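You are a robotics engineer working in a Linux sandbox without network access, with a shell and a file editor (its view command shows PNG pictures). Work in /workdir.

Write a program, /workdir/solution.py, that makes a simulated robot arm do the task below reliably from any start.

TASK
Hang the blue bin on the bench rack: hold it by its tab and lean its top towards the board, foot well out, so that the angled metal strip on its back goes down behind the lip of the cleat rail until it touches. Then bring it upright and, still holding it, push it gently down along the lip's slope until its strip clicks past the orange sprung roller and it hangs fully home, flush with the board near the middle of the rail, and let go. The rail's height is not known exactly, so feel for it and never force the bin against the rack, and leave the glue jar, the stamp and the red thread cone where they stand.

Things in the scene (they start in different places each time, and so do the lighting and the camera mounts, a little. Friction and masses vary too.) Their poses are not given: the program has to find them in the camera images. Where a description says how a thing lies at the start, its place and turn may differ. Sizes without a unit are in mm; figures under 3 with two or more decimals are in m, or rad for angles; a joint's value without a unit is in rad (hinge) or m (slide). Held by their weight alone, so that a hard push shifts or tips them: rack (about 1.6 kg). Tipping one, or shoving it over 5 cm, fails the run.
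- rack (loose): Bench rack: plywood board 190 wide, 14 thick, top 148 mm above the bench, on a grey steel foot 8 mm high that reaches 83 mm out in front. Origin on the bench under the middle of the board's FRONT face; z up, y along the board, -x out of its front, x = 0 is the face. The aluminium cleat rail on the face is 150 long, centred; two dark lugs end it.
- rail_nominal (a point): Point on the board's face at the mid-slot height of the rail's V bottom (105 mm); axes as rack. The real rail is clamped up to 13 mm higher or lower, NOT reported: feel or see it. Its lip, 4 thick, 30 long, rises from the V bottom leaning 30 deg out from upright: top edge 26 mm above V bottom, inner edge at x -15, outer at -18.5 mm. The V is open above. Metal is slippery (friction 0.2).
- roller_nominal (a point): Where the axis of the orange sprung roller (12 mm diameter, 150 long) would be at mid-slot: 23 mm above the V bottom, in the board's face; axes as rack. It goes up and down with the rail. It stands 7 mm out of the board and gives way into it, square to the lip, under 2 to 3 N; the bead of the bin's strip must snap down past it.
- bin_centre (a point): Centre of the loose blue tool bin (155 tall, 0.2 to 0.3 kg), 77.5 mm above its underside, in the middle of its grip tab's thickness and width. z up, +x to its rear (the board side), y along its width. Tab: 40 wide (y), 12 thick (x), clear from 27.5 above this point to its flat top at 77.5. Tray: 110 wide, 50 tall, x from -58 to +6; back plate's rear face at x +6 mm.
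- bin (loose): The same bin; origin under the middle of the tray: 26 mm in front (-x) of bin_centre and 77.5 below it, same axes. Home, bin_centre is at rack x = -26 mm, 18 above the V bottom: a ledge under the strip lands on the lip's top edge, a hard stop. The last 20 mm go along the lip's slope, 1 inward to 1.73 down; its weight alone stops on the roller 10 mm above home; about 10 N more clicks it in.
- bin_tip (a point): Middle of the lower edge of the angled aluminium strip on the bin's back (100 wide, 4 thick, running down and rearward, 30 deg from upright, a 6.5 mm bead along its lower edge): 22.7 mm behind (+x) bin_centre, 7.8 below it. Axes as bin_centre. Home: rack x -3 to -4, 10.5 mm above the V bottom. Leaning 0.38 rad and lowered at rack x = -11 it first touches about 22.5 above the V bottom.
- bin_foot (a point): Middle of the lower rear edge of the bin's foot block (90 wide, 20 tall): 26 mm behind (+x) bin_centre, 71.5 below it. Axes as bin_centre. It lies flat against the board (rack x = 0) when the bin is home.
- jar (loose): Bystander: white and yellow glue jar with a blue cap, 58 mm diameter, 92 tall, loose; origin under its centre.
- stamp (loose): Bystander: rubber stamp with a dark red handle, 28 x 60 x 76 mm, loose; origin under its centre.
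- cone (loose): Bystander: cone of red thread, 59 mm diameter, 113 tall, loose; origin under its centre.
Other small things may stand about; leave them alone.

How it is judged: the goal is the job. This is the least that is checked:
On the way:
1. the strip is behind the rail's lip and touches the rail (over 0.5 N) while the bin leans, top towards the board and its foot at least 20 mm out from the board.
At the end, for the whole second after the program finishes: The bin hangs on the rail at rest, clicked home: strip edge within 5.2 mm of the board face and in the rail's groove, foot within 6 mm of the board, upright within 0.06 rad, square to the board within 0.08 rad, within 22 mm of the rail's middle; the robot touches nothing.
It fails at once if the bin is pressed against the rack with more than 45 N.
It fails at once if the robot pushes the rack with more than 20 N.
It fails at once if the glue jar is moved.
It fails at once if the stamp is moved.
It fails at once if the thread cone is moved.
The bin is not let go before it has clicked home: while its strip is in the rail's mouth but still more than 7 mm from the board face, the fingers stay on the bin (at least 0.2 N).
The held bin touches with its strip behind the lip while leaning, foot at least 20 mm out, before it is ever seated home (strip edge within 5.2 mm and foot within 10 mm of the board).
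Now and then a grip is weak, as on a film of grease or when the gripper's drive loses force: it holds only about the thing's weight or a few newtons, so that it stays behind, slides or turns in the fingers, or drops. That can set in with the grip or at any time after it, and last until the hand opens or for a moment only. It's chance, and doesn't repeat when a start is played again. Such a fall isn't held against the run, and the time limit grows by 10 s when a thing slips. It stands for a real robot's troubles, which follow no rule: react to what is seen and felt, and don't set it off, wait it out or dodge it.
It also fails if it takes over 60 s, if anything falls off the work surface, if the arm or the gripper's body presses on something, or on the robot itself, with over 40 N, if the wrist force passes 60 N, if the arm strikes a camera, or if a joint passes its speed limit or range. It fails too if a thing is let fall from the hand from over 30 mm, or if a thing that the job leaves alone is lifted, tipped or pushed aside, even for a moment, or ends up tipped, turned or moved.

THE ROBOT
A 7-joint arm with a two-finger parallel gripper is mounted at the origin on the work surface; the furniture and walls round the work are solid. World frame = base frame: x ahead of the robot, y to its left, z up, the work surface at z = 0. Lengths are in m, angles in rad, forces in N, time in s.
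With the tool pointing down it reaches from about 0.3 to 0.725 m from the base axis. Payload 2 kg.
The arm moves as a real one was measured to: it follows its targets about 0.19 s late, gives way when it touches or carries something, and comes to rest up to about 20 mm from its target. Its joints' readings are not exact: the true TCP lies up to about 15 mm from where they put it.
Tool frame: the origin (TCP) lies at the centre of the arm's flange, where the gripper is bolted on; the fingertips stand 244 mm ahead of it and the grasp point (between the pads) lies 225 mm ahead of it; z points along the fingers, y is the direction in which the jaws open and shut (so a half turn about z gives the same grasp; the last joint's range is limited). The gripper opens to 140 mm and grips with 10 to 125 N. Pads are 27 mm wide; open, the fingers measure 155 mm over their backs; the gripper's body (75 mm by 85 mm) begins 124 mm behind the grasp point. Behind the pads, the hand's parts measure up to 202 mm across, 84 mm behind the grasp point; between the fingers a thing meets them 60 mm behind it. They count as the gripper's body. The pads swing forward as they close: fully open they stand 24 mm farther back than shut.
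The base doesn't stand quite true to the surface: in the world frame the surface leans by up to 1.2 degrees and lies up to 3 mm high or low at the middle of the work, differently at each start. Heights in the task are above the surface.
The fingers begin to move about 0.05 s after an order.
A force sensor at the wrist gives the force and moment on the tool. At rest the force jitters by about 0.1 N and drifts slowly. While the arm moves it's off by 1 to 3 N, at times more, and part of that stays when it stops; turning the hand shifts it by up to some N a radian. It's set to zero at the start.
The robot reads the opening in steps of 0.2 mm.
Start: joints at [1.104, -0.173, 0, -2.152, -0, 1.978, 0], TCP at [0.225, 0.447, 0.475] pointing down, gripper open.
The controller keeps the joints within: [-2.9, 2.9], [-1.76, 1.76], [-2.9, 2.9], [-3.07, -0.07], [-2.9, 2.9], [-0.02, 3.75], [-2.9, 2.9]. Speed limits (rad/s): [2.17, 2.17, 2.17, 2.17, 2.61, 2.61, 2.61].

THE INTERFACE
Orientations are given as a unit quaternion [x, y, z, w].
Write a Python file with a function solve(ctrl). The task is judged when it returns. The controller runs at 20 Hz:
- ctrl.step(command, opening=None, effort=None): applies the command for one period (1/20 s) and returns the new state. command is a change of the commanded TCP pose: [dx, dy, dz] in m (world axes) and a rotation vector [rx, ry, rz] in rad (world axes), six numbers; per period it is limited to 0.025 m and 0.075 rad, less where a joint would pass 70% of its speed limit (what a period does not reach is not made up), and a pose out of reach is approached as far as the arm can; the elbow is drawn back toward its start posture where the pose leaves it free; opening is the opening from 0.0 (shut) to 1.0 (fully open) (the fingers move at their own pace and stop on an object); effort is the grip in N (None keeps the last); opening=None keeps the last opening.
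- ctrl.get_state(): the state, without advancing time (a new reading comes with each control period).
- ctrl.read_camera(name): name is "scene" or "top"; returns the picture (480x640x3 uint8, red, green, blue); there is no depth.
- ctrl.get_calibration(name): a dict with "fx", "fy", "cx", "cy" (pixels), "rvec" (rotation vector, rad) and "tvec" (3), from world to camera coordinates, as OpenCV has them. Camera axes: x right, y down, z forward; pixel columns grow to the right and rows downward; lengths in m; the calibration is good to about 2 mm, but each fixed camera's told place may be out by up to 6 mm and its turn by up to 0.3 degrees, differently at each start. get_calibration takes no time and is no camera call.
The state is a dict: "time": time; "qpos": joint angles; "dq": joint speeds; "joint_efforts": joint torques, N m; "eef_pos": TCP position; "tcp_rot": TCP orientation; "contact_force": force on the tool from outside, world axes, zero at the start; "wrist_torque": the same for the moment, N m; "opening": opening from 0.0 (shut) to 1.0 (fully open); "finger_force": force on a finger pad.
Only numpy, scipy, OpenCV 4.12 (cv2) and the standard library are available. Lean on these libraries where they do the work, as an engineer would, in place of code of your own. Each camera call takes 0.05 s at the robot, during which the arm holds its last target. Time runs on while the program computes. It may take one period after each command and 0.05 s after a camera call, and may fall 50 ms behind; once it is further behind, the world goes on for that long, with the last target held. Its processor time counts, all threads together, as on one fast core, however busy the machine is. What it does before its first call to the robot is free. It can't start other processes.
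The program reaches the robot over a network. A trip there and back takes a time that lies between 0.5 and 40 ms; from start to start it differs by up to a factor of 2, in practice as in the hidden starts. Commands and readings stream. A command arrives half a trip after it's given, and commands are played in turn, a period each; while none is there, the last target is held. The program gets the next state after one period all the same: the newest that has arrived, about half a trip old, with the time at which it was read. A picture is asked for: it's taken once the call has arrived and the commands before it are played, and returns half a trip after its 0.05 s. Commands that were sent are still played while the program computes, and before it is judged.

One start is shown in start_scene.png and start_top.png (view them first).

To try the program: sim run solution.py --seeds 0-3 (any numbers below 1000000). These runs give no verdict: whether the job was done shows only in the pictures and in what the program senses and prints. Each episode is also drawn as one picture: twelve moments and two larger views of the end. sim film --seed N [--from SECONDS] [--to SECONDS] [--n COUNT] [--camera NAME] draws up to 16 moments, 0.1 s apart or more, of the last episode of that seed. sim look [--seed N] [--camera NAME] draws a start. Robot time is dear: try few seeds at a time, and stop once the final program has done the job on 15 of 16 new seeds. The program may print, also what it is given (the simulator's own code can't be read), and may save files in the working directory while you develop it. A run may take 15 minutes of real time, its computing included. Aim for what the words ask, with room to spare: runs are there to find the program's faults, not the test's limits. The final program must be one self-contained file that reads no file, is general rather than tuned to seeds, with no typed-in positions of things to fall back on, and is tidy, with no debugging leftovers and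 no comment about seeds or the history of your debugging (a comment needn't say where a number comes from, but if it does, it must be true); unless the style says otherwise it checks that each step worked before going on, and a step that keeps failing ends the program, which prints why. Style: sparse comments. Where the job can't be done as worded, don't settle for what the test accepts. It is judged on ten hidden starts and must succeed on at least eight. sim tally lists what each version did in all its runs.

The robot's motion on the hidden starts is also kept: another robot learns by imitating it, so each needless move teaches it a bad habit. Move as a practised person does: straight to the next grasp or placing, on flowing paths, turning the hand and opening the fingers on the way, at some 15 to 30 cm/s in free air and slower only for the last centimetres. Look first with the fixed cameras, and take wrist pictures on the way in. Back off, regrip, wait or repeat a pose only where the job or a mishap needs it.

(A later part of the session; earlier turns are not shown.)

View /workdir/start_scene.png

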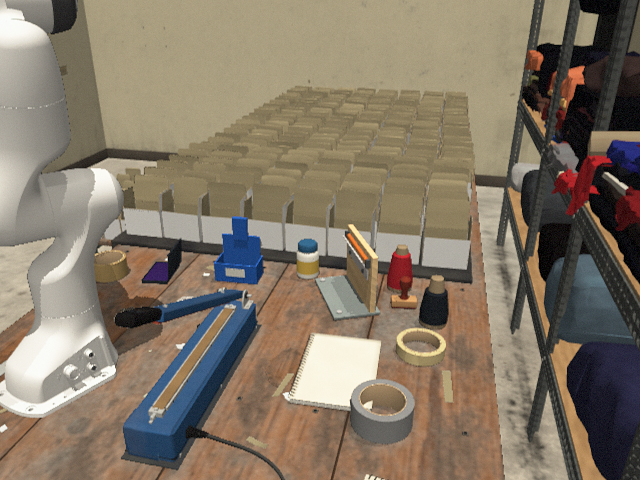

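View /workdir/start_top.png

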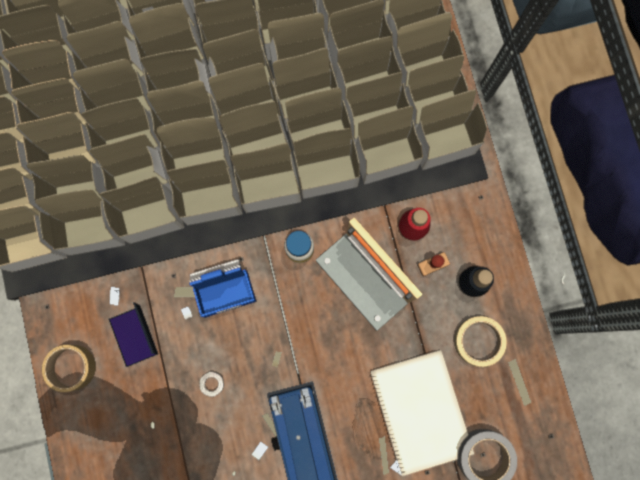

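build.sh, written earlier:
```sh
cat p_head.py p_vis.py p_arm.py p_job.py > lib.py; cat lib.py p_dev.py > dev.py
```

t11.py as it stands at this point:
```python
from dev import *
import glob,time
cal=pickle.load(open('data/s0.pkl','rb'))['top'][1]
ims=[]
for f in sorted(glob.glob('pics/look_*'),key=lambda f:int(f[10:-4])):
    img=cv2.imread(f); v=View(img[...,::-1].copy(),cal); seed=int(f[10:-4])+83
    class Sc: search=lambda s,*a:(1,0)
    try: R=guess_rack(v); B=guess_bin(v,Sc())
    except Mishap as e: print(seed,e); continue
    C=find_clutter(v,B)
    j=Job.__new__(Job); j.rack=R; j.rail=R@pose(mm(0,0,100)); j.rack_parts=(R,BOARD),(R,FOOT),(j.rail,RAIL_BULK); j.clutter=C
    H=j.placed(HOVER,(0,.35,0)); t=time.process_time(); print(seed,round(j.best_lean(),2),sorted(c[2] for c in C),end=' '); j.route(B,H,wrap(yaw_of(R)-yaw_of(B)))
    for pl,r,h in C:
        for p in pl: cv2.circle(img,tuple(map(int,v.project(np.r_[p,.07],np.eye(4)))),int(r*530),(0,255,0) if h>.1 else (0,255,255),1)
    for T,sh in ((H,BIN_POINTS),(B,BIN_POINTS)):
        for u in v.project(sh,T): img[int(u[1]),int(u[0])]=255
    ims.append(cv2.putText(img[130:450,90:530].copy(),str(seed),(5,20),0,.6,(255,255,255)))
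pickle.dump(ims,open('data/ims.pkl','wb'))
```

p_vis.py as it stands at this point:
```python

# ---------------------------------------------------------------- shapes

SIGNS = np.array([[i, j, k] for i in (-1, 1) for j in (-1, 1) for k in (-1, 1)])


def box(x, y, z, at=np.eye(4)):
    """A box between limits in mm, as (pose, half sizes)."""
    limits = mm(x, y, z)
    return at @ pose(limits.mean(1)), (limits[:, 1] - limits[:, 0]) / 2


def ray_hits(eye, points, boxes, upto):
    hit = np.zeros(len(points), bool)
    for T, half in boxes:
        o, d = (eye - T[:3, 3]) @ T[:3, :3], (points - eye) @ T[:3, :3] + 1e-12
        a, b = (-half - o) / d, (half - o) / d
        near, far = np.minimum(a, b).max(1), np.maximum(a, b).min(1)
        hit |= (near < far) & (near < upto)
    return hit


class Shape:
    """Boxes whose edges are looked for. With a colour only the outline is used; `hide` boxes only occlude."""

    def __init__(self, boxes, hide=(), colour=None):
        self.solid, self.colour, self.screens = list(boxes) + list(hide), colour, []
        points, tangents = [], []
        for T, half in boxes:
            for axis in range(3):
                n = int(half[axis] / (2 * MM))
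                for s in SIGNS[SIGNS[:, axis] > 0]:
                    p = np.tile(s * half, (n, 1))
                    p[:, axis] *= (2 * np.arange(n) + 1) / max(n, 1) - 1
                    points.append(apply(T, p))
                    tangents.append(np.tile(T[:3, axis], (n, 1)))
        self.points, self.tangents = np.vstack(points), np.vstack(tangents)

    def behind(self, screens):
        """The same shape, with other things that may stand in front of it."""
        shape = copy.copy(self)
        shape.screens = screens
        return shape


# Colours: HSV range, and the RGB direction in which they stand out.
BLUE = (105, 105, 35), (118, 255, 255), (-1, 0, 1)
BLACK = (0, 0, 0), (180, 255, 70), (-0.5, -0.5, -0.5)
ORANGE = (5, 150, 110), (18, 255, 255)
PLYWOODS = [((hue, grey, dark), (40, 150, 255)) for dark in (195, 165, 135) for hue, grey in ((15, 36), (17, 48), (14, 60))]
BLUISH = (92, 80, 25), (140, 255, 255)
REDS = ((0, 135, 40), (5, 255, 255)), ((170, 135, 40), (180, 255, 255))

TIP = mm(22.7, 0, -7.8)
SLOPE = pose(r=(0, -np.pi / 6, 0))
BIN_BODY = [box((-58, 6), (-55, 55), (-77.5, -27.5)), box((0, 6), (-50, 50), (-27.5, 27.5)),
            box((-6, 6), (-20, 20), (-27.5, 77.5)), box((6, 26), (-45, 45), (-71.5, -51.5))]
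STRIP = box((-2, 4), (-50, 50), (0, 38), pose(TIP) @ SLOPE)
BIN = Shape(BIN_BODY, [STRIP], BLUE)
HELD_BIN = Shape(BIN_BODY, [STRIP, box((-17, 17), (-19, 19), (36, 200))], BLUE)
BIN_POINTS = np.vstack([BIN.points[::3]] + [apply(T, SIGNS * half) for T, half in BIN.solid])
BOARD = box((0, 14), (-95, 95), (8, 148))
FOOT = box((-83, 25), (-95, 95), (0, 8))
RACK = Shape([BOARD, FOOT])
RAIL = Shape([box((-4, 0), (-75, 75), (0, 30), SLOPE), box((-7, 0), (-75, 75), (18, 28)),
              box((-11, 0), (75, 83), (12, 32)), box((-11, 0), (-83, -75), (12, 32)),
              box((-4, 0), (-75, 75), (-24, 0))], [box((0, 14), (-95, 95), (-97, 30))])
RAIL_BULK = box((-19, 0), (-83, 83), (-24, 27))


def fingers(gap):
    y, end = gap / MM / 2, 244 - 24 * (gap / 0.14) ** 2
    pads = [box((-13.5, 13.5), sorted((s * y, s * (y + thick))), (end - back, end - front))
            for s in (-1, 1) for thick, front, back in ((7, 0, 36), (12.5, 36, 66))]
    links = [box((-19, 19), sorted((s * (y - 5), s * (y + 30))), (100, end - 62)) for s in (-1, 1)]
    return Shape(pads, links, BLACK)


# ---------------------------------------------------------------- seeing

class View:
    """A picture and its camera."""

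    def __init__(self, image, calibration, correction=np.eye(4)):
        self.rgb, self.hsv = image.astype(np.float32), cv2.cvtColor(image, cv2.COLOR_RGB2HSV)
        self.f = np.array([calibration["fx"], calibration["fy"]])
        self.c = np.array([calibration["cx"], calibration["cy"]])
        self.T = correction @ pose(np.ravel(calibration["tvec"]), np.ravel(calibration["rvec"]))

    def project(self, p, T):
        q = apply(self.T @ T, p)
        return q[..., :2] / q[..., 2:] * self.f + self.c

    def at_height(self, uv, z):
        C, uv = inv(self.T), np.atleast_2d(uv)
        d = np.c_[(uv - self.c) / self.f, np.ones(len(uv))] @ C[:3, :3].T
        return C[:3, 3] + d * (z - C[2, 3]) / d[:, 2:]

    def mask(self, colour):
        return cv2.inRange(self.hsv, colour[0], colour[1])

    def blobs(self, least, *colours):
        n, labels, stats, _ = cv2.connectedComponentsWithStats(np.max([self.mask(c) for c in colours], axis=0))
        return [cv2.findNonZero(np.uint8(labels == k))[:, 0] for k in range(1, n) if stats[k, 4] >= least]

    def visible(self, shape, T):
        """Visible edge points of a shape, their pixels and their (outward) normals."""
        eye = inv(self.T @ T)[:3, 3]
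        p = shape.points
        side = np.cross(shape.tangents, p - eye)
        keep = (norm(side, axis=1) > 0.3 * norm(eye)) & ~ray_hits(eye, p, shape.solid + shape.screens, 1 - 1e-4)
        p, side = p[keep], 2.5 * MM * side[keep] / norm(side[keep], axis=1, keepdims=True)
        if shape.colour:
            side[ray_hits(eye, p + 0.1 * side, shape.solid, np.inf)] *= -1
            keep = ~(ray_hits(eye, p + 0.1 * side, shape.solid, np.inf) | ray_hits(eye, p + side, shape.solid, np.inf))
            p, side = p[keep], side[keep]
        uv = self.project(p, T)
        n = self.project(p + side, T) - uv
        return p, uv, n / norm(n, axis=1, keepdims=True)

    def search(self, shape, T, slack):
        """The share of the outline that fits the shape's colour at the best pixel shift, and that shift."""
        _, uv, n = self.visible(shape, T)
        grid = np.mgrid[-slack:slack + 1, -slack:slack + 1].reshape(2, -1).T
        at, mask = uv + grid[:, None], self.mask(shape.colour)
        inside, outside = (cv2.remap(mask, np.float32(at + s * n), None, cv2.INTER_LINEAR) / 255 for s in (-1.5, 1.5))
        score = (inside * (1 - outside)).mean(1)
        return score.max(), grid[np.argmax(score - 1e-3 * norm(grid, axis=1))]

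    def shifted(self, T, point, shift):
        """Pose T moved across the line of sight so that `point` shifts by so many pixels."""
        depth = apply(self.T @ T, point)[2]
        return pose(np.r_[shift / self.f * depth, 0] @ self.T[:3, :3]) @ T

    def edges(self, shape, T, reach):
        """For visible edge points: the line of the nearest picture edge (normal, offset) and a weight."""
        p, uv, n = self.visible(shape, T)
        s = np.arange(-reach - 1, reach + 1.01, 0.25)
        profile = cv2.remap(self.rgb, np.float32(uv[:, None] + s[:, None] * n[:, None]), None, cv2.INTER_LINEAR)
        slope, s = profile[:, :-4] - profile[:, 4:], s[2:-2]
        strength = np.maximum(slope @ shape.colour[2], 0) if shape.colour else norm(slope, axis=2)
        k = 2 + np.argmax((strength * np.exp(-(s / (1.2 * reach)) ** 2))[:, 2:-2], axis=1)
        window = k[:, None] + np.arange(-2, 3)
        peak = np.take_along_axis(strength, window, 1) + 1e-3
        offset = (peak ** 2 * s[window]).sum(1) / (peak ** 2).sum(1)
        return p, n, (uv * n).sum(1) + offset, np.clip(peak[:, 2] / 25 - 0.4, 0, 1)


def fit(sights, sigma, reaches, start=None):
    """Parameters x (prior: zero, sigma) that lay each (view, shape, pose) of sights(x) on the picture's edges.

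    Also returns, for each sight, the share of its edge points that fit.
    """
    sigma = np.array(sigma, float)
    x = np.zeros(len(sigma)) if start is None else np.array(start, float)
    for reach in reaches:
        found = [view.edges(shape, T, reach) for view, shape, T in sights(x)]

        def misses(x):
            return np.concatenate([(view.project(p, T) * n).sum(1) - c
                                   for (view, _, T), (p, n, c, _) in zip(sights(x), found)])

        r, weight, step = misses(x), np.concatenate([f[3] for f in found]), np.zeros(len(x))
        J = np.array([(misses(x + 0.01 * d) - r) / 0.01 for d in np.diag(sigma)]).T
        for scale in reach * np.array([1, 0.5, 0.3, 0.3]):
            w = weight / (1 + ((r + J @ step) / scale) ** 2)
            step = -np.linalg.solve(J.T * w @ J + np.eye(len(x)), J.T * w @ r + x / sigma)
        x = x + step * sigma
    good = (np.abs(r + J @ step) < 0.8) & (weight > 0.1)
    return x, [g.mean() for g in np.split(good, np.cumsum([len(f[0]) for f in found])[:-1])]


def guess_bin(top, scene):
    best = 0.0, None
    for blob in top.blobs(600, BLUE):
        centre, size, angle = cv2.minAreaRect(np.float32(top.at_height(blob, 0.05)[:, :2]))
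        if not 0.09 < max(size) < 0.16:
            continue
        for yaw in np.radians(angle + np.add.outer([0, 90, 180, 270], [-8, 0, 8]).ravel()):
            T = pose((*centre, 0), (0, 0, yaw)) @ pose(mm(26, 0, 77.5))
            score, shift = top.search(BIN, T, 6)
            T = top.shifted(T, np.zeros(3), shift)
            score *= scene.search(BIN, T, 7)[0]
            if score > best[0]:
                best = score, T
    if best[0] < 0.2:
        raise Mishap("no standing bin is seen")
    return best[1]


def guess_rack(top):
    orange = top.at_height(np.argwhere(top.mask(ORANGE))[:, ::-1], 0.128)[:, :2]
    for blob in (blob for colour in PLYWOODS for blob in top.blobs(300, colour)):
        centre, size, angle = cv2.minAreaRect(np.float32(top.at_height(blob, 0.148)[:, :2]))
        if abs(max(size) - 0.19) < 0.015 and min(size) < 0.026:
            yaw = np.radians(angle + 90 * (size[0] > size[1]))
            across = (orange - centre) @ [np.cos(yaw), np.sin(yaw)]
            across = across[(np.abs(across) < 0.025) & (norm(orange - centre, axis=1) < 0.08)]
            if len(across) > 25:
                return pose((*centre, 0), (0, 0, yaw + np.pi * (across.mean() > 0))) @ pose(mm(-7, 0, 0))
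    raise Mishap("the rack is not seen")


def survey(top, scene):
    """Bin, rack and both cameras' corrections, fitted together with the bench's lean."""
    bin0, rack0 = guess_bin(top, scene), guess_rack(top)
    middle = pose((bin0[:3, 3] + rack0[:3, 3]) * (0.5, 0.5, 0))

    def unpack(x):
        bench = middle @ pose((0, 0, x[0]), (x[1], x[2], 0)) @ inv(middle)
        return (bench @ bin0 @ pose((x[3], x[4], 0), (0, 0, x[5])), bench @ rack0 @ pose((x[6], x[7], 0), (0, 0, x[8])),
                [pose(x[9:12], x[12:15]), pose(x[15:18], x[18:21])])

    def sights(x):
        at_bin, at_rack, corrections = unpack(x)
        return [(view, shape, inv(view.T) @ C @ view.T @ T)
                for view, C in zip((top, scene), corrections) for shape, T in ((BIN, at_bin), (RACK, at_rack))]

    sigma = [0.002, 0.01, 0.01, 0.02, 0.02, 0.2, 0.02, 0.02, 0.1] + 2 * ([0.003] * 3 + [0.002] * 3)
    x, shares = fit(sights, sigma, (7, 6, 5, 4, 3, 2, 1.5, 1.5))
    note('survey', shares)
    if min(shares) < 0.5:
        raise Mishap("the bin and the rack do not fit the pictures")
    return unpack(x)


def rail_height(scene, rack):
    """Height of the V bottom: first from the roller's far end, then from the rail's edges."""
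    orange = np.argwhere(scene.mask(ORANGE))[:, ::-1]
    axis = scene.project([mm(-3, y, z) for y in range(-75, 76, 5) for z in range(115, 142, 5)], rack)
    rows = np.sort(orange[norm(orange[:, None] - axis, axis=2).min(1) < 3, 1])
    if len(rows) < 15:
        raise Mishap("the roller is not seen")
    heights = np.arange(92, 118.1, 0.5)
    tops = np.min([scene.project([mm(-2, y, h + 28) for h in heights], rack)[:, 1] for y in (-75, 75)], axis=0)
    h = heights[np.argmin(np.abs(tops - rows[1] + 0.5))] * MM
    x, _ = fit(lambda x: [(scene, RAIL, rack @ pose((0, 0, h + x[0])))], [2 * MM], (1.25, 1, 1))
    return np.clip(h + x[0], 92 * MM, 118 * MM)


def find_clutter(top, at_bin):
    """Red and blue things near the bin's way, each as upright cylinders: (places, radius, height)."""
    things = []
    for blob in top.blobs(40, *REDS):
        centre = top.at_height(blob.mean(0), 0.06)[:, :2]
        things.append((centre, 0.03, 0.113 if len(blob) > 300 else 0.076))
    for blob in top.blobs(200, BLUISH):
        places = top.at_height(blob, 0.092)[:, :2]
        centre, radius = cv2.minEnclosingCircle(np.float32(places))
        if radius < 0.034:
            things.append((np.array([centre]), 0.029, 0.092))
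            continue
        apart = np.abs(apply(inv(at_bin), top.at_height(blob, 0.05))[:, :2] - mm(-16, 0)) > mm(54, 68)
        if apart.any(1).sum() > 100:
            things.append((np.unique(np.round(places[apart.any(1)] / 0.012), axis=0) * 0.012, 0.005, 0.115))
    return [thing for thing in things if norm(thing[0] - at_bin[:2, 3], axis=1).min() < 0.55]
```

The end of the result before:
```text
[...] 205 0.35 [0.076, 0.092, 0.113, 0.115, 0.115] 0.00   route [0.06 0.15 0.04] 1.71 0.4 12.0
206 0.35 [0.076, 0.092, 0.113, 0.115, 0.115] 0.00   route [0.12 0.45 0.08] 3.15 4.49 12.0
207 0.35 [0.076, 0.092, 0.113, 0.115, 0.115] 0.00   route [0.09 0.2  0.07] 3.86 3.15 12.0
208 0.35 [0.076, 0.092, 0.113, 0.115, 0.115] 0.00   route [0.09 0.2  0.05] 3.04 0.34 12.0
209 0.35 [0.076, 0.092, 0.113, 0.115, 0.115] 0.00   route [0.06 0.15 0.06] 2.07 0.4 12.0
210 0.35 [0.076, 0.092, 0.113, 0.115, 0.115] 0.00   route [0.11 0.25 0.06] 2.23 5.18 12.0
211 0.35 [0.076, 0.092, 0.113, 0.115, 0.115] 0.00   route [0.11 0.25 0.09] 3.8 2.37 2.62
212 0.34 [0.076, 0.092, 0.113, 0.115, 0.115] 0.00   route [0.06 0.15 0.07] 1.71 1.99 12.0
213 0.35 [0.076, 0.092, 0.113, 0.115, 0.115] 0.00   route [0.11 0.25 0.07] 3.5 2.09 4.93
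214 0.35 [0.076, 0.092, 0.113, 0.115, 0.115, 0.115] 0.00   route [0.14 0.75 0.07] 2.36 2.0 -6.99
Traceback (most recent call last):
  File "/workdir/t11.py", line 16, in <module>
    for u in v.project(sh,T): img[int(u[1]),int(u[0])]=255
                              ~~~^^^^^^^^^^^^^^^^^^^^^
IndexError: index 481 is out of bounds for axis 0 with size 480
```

```bash
cd /workdir; sed -i 's/img\[int(u\[1\]),int(u\[0\])\]=255/img[min(int(u[1]),479),int(u[0])]=255/' t11.py; python3 t11.py | tail -5; python3 -c "
import pickle,cv2,numpy as np
I=pickle.load(open('data/ims.pkl','rb')); t=[I[s-100] for s in (116,118,124,129,132,147,158,162,173,191,214,215)]
cv2.imwrite('z1.png',np.vstack([np.hstack(t[k:k+3]) for k in (0,3,6,9)]))"
```

View /workdir/z1.png

```text
215 0.35 [0.076, 0.092, 0.113, 0.115, 0.115] 0.00   route [0.13 0.45 0.07] 3.36 1.94 12.0
216 0.35 [0.076, 0.092, 0.115, 0.115] 0.00   route [0.13 0.45 0.07] 2.6 1.81 12.0
217 0.35 [0.076, 0.092, 0.113, 0.115, 0.115] 0.00   route [0.11 0.25 0.08] 2.17 3.31 12.0
218 0.35 [0.076, 0.092, 0.113, 0.115, 0.115] 0.00   route [0.14 0.75 0.06] 2.39 7.78 12.0
219 0.35 [0.076, 0.092, 0.113, 0.115, 0.115] 0.00   route [0.12 0.45 0.06] 2.2 3.56 12.0
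```

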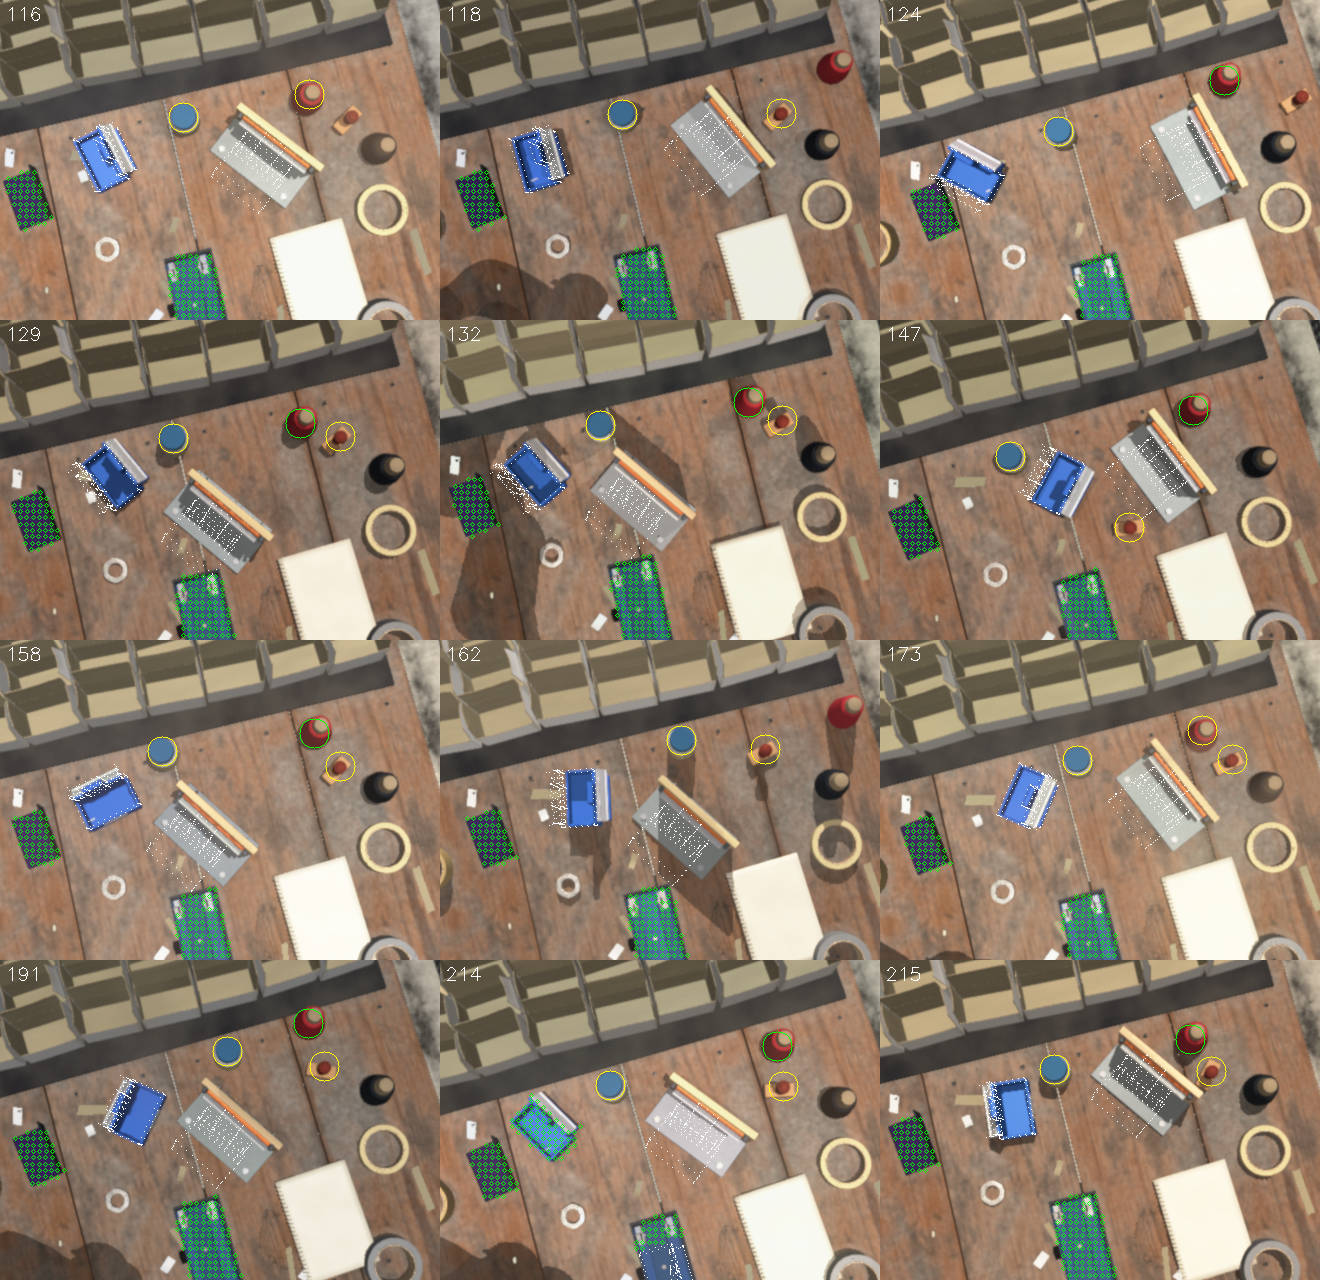

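```bash
cd /workdir; sed -i 's/^REDS = .*/REDS = ((0, 110, 40), (4, 255, 255)), ((170, 110, 40), (180, 255, 255))/; s/0.113 if len(blob) > 300 else 0.076/0.113 if np.ptp(blob, axis=0).max() > 20 else 0.076/' p_vis.py; sh build.sh; python3 t11.py | grep -v '\[0.076, 0.092, 0.113, 0.115, 0.115\]' | cut -c1-70; sim run dev.py --seeds 129,147,111,214 | grep -v -e 'at grasp'
```

```text
100 0.35 [0.092, 0.113, 0.115, 0.115] 0.00   route [0.12 0.45 0.07] 2.
116 0.35 [0.092, 0.113, 0.115, 0.115] 0.00   route [0.06 0.15 0.07] 1.
118 0.35 [0.076, 0.092, 0.115, 0.115] 0.00   route [0.11 0.25 0.08] 2.
122 0.35 [0.092, 0.113, 0.115, 0.115] 0.00   route [0.11 0.25 0.07] 1.
124 0.35 [0.092, 0.113, 0.115, 0.115] 0.00   route [0.11 0.25 0.11] 3.
125 0.35 [0.092, 0.113, 0.115, 0.115] 0.00   route [0.12 0.45 0.06] 2.
138 0.35 [0.092, 0.113, 0.115, 0.115] 0.00   route [0.06 0.15 0.06] 1.
143 0.35 [0.092, 0.113, 0.115, 0.115] 0.00   route [0.12 0.45 0.06] 3.
144 0.35 [0.092, 0.113, 0.115, 0.115] 0.00   route [0.11 0.25 0.07] 3.
162 0.35 [0.076, 0.092, 0.115, 0.115] 0.00   route [0.09 0.2  0.06] 3.
171 0.34 [0.092, 0.113, 0.115, 0.115] 0.00   route [0.06 0.15 0.06] 1.
173 0.35 [0.092, 0.113, 0.115, 0.115] 0.00   route [0.14 0.75 0.06] 2.
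174 0.35 [0.092, 0.113, 0.115, 0.115] 0.00   route [0.11 0.25 0.09] 3.
183 0.35 [0.092, 0.113, 0.115, 0.115] 0.00   route [0.06 0.15 0.06] 1.
188 0.35 [0.076, 0.092, 0.115, 0.115] 0.00   route [0.06 0.15 0.09] 2.
193 0.35 [0.092, 0.115, 0.115] 0.00   route [0.12 0.45 0.07] 2.26 6.45
197 0.35 [0.092, 0.113, 0.115, 0.115] 0.00   route [0.06 0.15 0.08] 2.
199 0.35 [0.092, 0.113, 0.115, 0.115] 0.00   route [0.09 0.2  0.06] 3.
206 0.35 [0.092, 0.113, 0.115, 0.115] 0.00   route [0.12 0.45 0.08] 3.
212 0.34 [0.092, 0.113, 0.115, 0.115] 0.00   route [0.06 0.15 0.07] 1.
214 0.35 [0.092, 0.113, 0.115, 0.115, 0.115] 0.00   route [0.14 0.75 0
216 0.35 [0.076, 0.092, 0.115, 0.115] 0.00   route [0.13 0.45 0.07] 2.
217 0.35 [0.092, 0.113, 0.115, 0.115] 0.00   route [0.11 0.25 0.08] 2.
seed 129: ran (13.43 s, 0.22 s of it while the program computed)
  peaks (forces smoothed over 0.04 s; joint_speed as a share of its limit): {'wrist_N': 7.49, 'joint_speed': 0.3}
  printed:
    log k6752
    0.23 survey [1.   0.86 0.85 0.85]
    0.32 rack [ 391.55 -259.37   -0.84] -0.67 h 112.72 bin [466.   -53.5   78.73] -0.86 clutter [[  1.     0.56  -0.4    0.11]
     [  1.     0.53  -0.47   0.08]
     [  1.     0.52  -0.15   0.09]
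     [ 51.     0.36   0.1    0.12]
     [116.     0.18  -0.23   0.12]] lean 0.35
    2.83 hand [-6.39  9.11 -2.49] [0.96]
    4.22   route [0.11 0.25 0.05] 1.81 0.61 -2.88
    6.33   bin [ 4.22  6.3   2.17  3.04 16.95  8.8 ] [0.93 0.96]
    6.33   tip [-17.81   6.93  43.59] [ 0.41 36.49  1.04]
    7.83 touch [-11.48   5.89  22.82] [ 0.27 -0.03  3.71]
    8.03 bedded [-11.25   5.99  22.82] [-0.73 -0.41  2.25]
    9.68 upright [-7.68 10.44 21.12] [1.64 0.76 1.53]
    10.32 pushed [-0.35  9.5   9.85] [0.92 1.09 8.32]
    10.43   bin [-3.96 -1.55  1.27 14.29  0.38  2.17] [0.18 1.  ]
    10.43   tip [-4.35  8.06 11.01] [ 1.39 -0.64  0.37]
    10.43 home? [0.84 0.93] [ 1.39 -0.64  0.37]
    12.13   bin [-0.37 -0.33 -0.3  -0.99 -7.9  -3.43] [0.11 0.97]
    12.13 final [-4.65  7.65 10.88]
    12.13 home? [0.8  0.94] [ 1.3  -1.43  0.02]
    The bin hangs home.
seed 147: ran (16.84 s, 0.17 s of it while the program computed)
  peaks (forces smoothed over 0.04 s; joint_speed as a share of its limit): {'wrist_N': 6.53, 'joint_speed': 0.6}
  printed:
    log k4082
    0.23 survey [1.   0.99 0.94 0.92]
    0.23 rack [ 486.63 -400.48   -0.24] -0.95 h 112.35 bin [ 429.13 -197.55   75.9 ] -2.08 clutter [[  1.     0.58  -0.44   0.11]
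     [  1.     0.35  -0.31   0.08]
     [  1.     0.49  -0.08   0.09]
     [ 49.     0.36   0.1    0.12]
     [112.     0.18  -0.23   0.12]] lean 0.35
    3.38 hand [-6.63  4.65 -3.12] [0.77]
    4.83   route [0.09 0.2  0.04] 1.76 0.83 12.0
    6.88   bin [ 2.02  5.67  0.91  6.81 14.3   3.34] [0.51 0.94]
    6.88   tip [-21.59  10.    44.9 ] [ 1.47 35.24 -1.13]
    8.13 touch [-10.18   6.61  28.75] [ 0.1  -0.16  1.4 ]
    9.33   bin [ 0.16  1.39 -0.16  4.47  1.68  3.28] [0.38 0.93]
    9.33   tip [-25.03   8.21  44.42] [ 1.07 36.25  0.06]
    10.73 touch [-11.74   6.2   23.85] [-0.74 -0.02  2.96]
    11.38 bedded [-11.86   6.22  23.96] [ 0.01 -0.15  1.75]
    13.03 upright [-7.34  8.72 22.52] [1.71 0.55 2.31]
    13.73 pushed [-0.29  9.29 10.95] [ 0.28 -0.26  8.29]
    13.83   bin [ -3.44  -0.03  -0.73 -13.33   6.39   3.26] [0. 1.]
    13.83   tip [-3.78  9.24 10.01] [-0.65 -0.23  0.13]
    13.83 home? [0.93 1.02] [-0.65 -0.23  0.13]
    15.54   bin [ 0.16  0.49 -0.74 -5.46 -3.06 -6.49] [0.   0.95]
    15.54 final [-3.59  9.54  9.34]
    15.54 home? [0.96 1.08] [-1.2  -0.54 -0.52]
    The bin hangs home.
seed 111: ran (19.16 s, 0.2 s of it while the program computed)
  peaks (forces smoothed over 0.04 s; joint_speed as a share of its limit): {'wrist_N': 8.03, 'joint_speed': 0.45}
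  printed:
    log k9094
    0.23 survey [1.   1.   0.96 0.82]
    0.30 rack [ 494.65 -441.08    2.28] -0.81 h 113.18 bin [449.07 -82.79  74.88] 1.98 clutter [[  1.     0.61  -0.45   0.11]
     [  1.     0.55  -0.52   0.08]
     [  1.     0.53  -0.18   0.09]
     [ 48.     0.37   0.1    0.12]
     [115.     0.19  -0.23   0.12]] lean 0.32
    2.90 hand [-5.57  5.48 -2.11] [0.97]
    4.35   route [0.12 0.45 0.08] 3.73 3.42 12.0
    4.50 SLIP 37.53
    4.5 s: the bin slipped on the way
    4.85 set down 1.0 [449.07 -82.79  74.88]
    4.85   route [0.01 0.15 0.  ] 0.55 14.18 12.0
    6.16   bin [-0.46 -0.69  0.23 -0.93  0.28 13.86] [0.83 0.97]
    6.21 hand [-6.68  2.87 -3.17] [0.97]
    7.46   route [0.12 0.45 0.08] 3.75 3.56 12.0
    11.51   bin [ 5.97 17.22  3.06 12.23 21.45 13.94] [0.78 0.99]
    11.51   tip [-16.52  16.4   44.04] [ 1.16 33.9   1.71]
    13.01 touch [-10.36   6.28  20.99] [-0.07  0.2   2.8 ]
    13.71 bedded [-10.4    6.22  20.97] [0.51 0.45 1.47]
    15.36 upright [-4.71  6.13 20.34] [1.64 0.32 3.44]
    16.06 pushed [2.35 6.48 9.4 ] [ 0.11 -0.4   8.52]
    16.16   bin [-5.11  0.16 -1.16 -1.5  13.82 -7.2 ] [0. 1.]
    16.16   tip [-2.88  6.47  7.82] [ 0.12  0.39 -0.66]
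    16.16 home? [1.06 1.22] [ 0.12  0.39 -0.66]
    17.86   bin [-0.15  0.51 -0.4   1.3  -7.79 -4.48] [0.   0.98]
    17.86 final [-2.97  6.89  7.6 ]
    17.86 home? [1.05 1.24] [ 0.24 -0.39 -1.11]
    The bin hangs home.
seed 214: ran (13.77 s, 0.17 s of it while the program computed)
  peaks (forces smoothed over 0.04 s; joint_speed as a share of its limit): {'wrist_N': 7.98, 'joint_speed': 0.48}
  printed:
    log k1211
    0.27 survey [0.99 0.87 0.93 0.96]
    0.27 rack [ 462.2  -316.44   -3.8 ] -0.66 h 105.55 bin [457.18 -10.01  77.4 ] -0.8 clutter [[  1.     0.59  -0.45   0.11]
     [  1.     0.52  -0.13   0.09]
     [ 45.     0.36   0.1    0.12]
     [105.     0.18  -0.23   0.12]] lean 0.35
    2.62 hand [-5.85  4.12 -5.26] [0.99]
    4.07   route [0.06 0.15 0.07] 1.82 2.56 12.0
    6.22   bin [ 5.29  5.53  0.46  6.68 22.84  7.19] [1.   0.97]
    6.22   tip [-18.14   7.61  41.8 ] [ 1.48 37.13  1.12]
    7.72 touch [-10.98   6.7   22.26] [-0.3   0.26  2.08]
    8.38 bedded [-11.04   6.51  22.11] [ 0.97 -0.45  2.02]
    10.03 upright [-5.26  7.28 21.17] [1.42 0.38 2.99]
    10.68 pushed [ 1.47  6.74 11.38] [0.61 0.3  8.3 ]
    10.78   bin [ -5.38   0.25  -0.09 -15.82   1.74  -3.78] [0.05 1.  ]
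    10.78   tip [-3.92  6.76 11.09] [-1.56 -0.84 -0.33]
    10.78 home? [0.91 0.92] [-1.56 -0.84 -0.33]
    12.47   bin [ 0.16  0.71 -1.61 -0.88 -1.81 -2.54] [0.   0.91]
    12.47 final [-3.74  7.38  9.51]
    12.47 home? [0.93 1.06] [-1.65 -1.03 -0.58]
    The bin hangs home.
seed 111 drawn, picture: /workdir/pics/film_32_111.png
seed 129 drawn, picture: /workdir/pics/film_32_129.png
seed 147 drawn, picture: /workdir/pics/film_32_147.png
seed 214 drawn, picture: /workdir/pics/film_32_214.png
4 run
```

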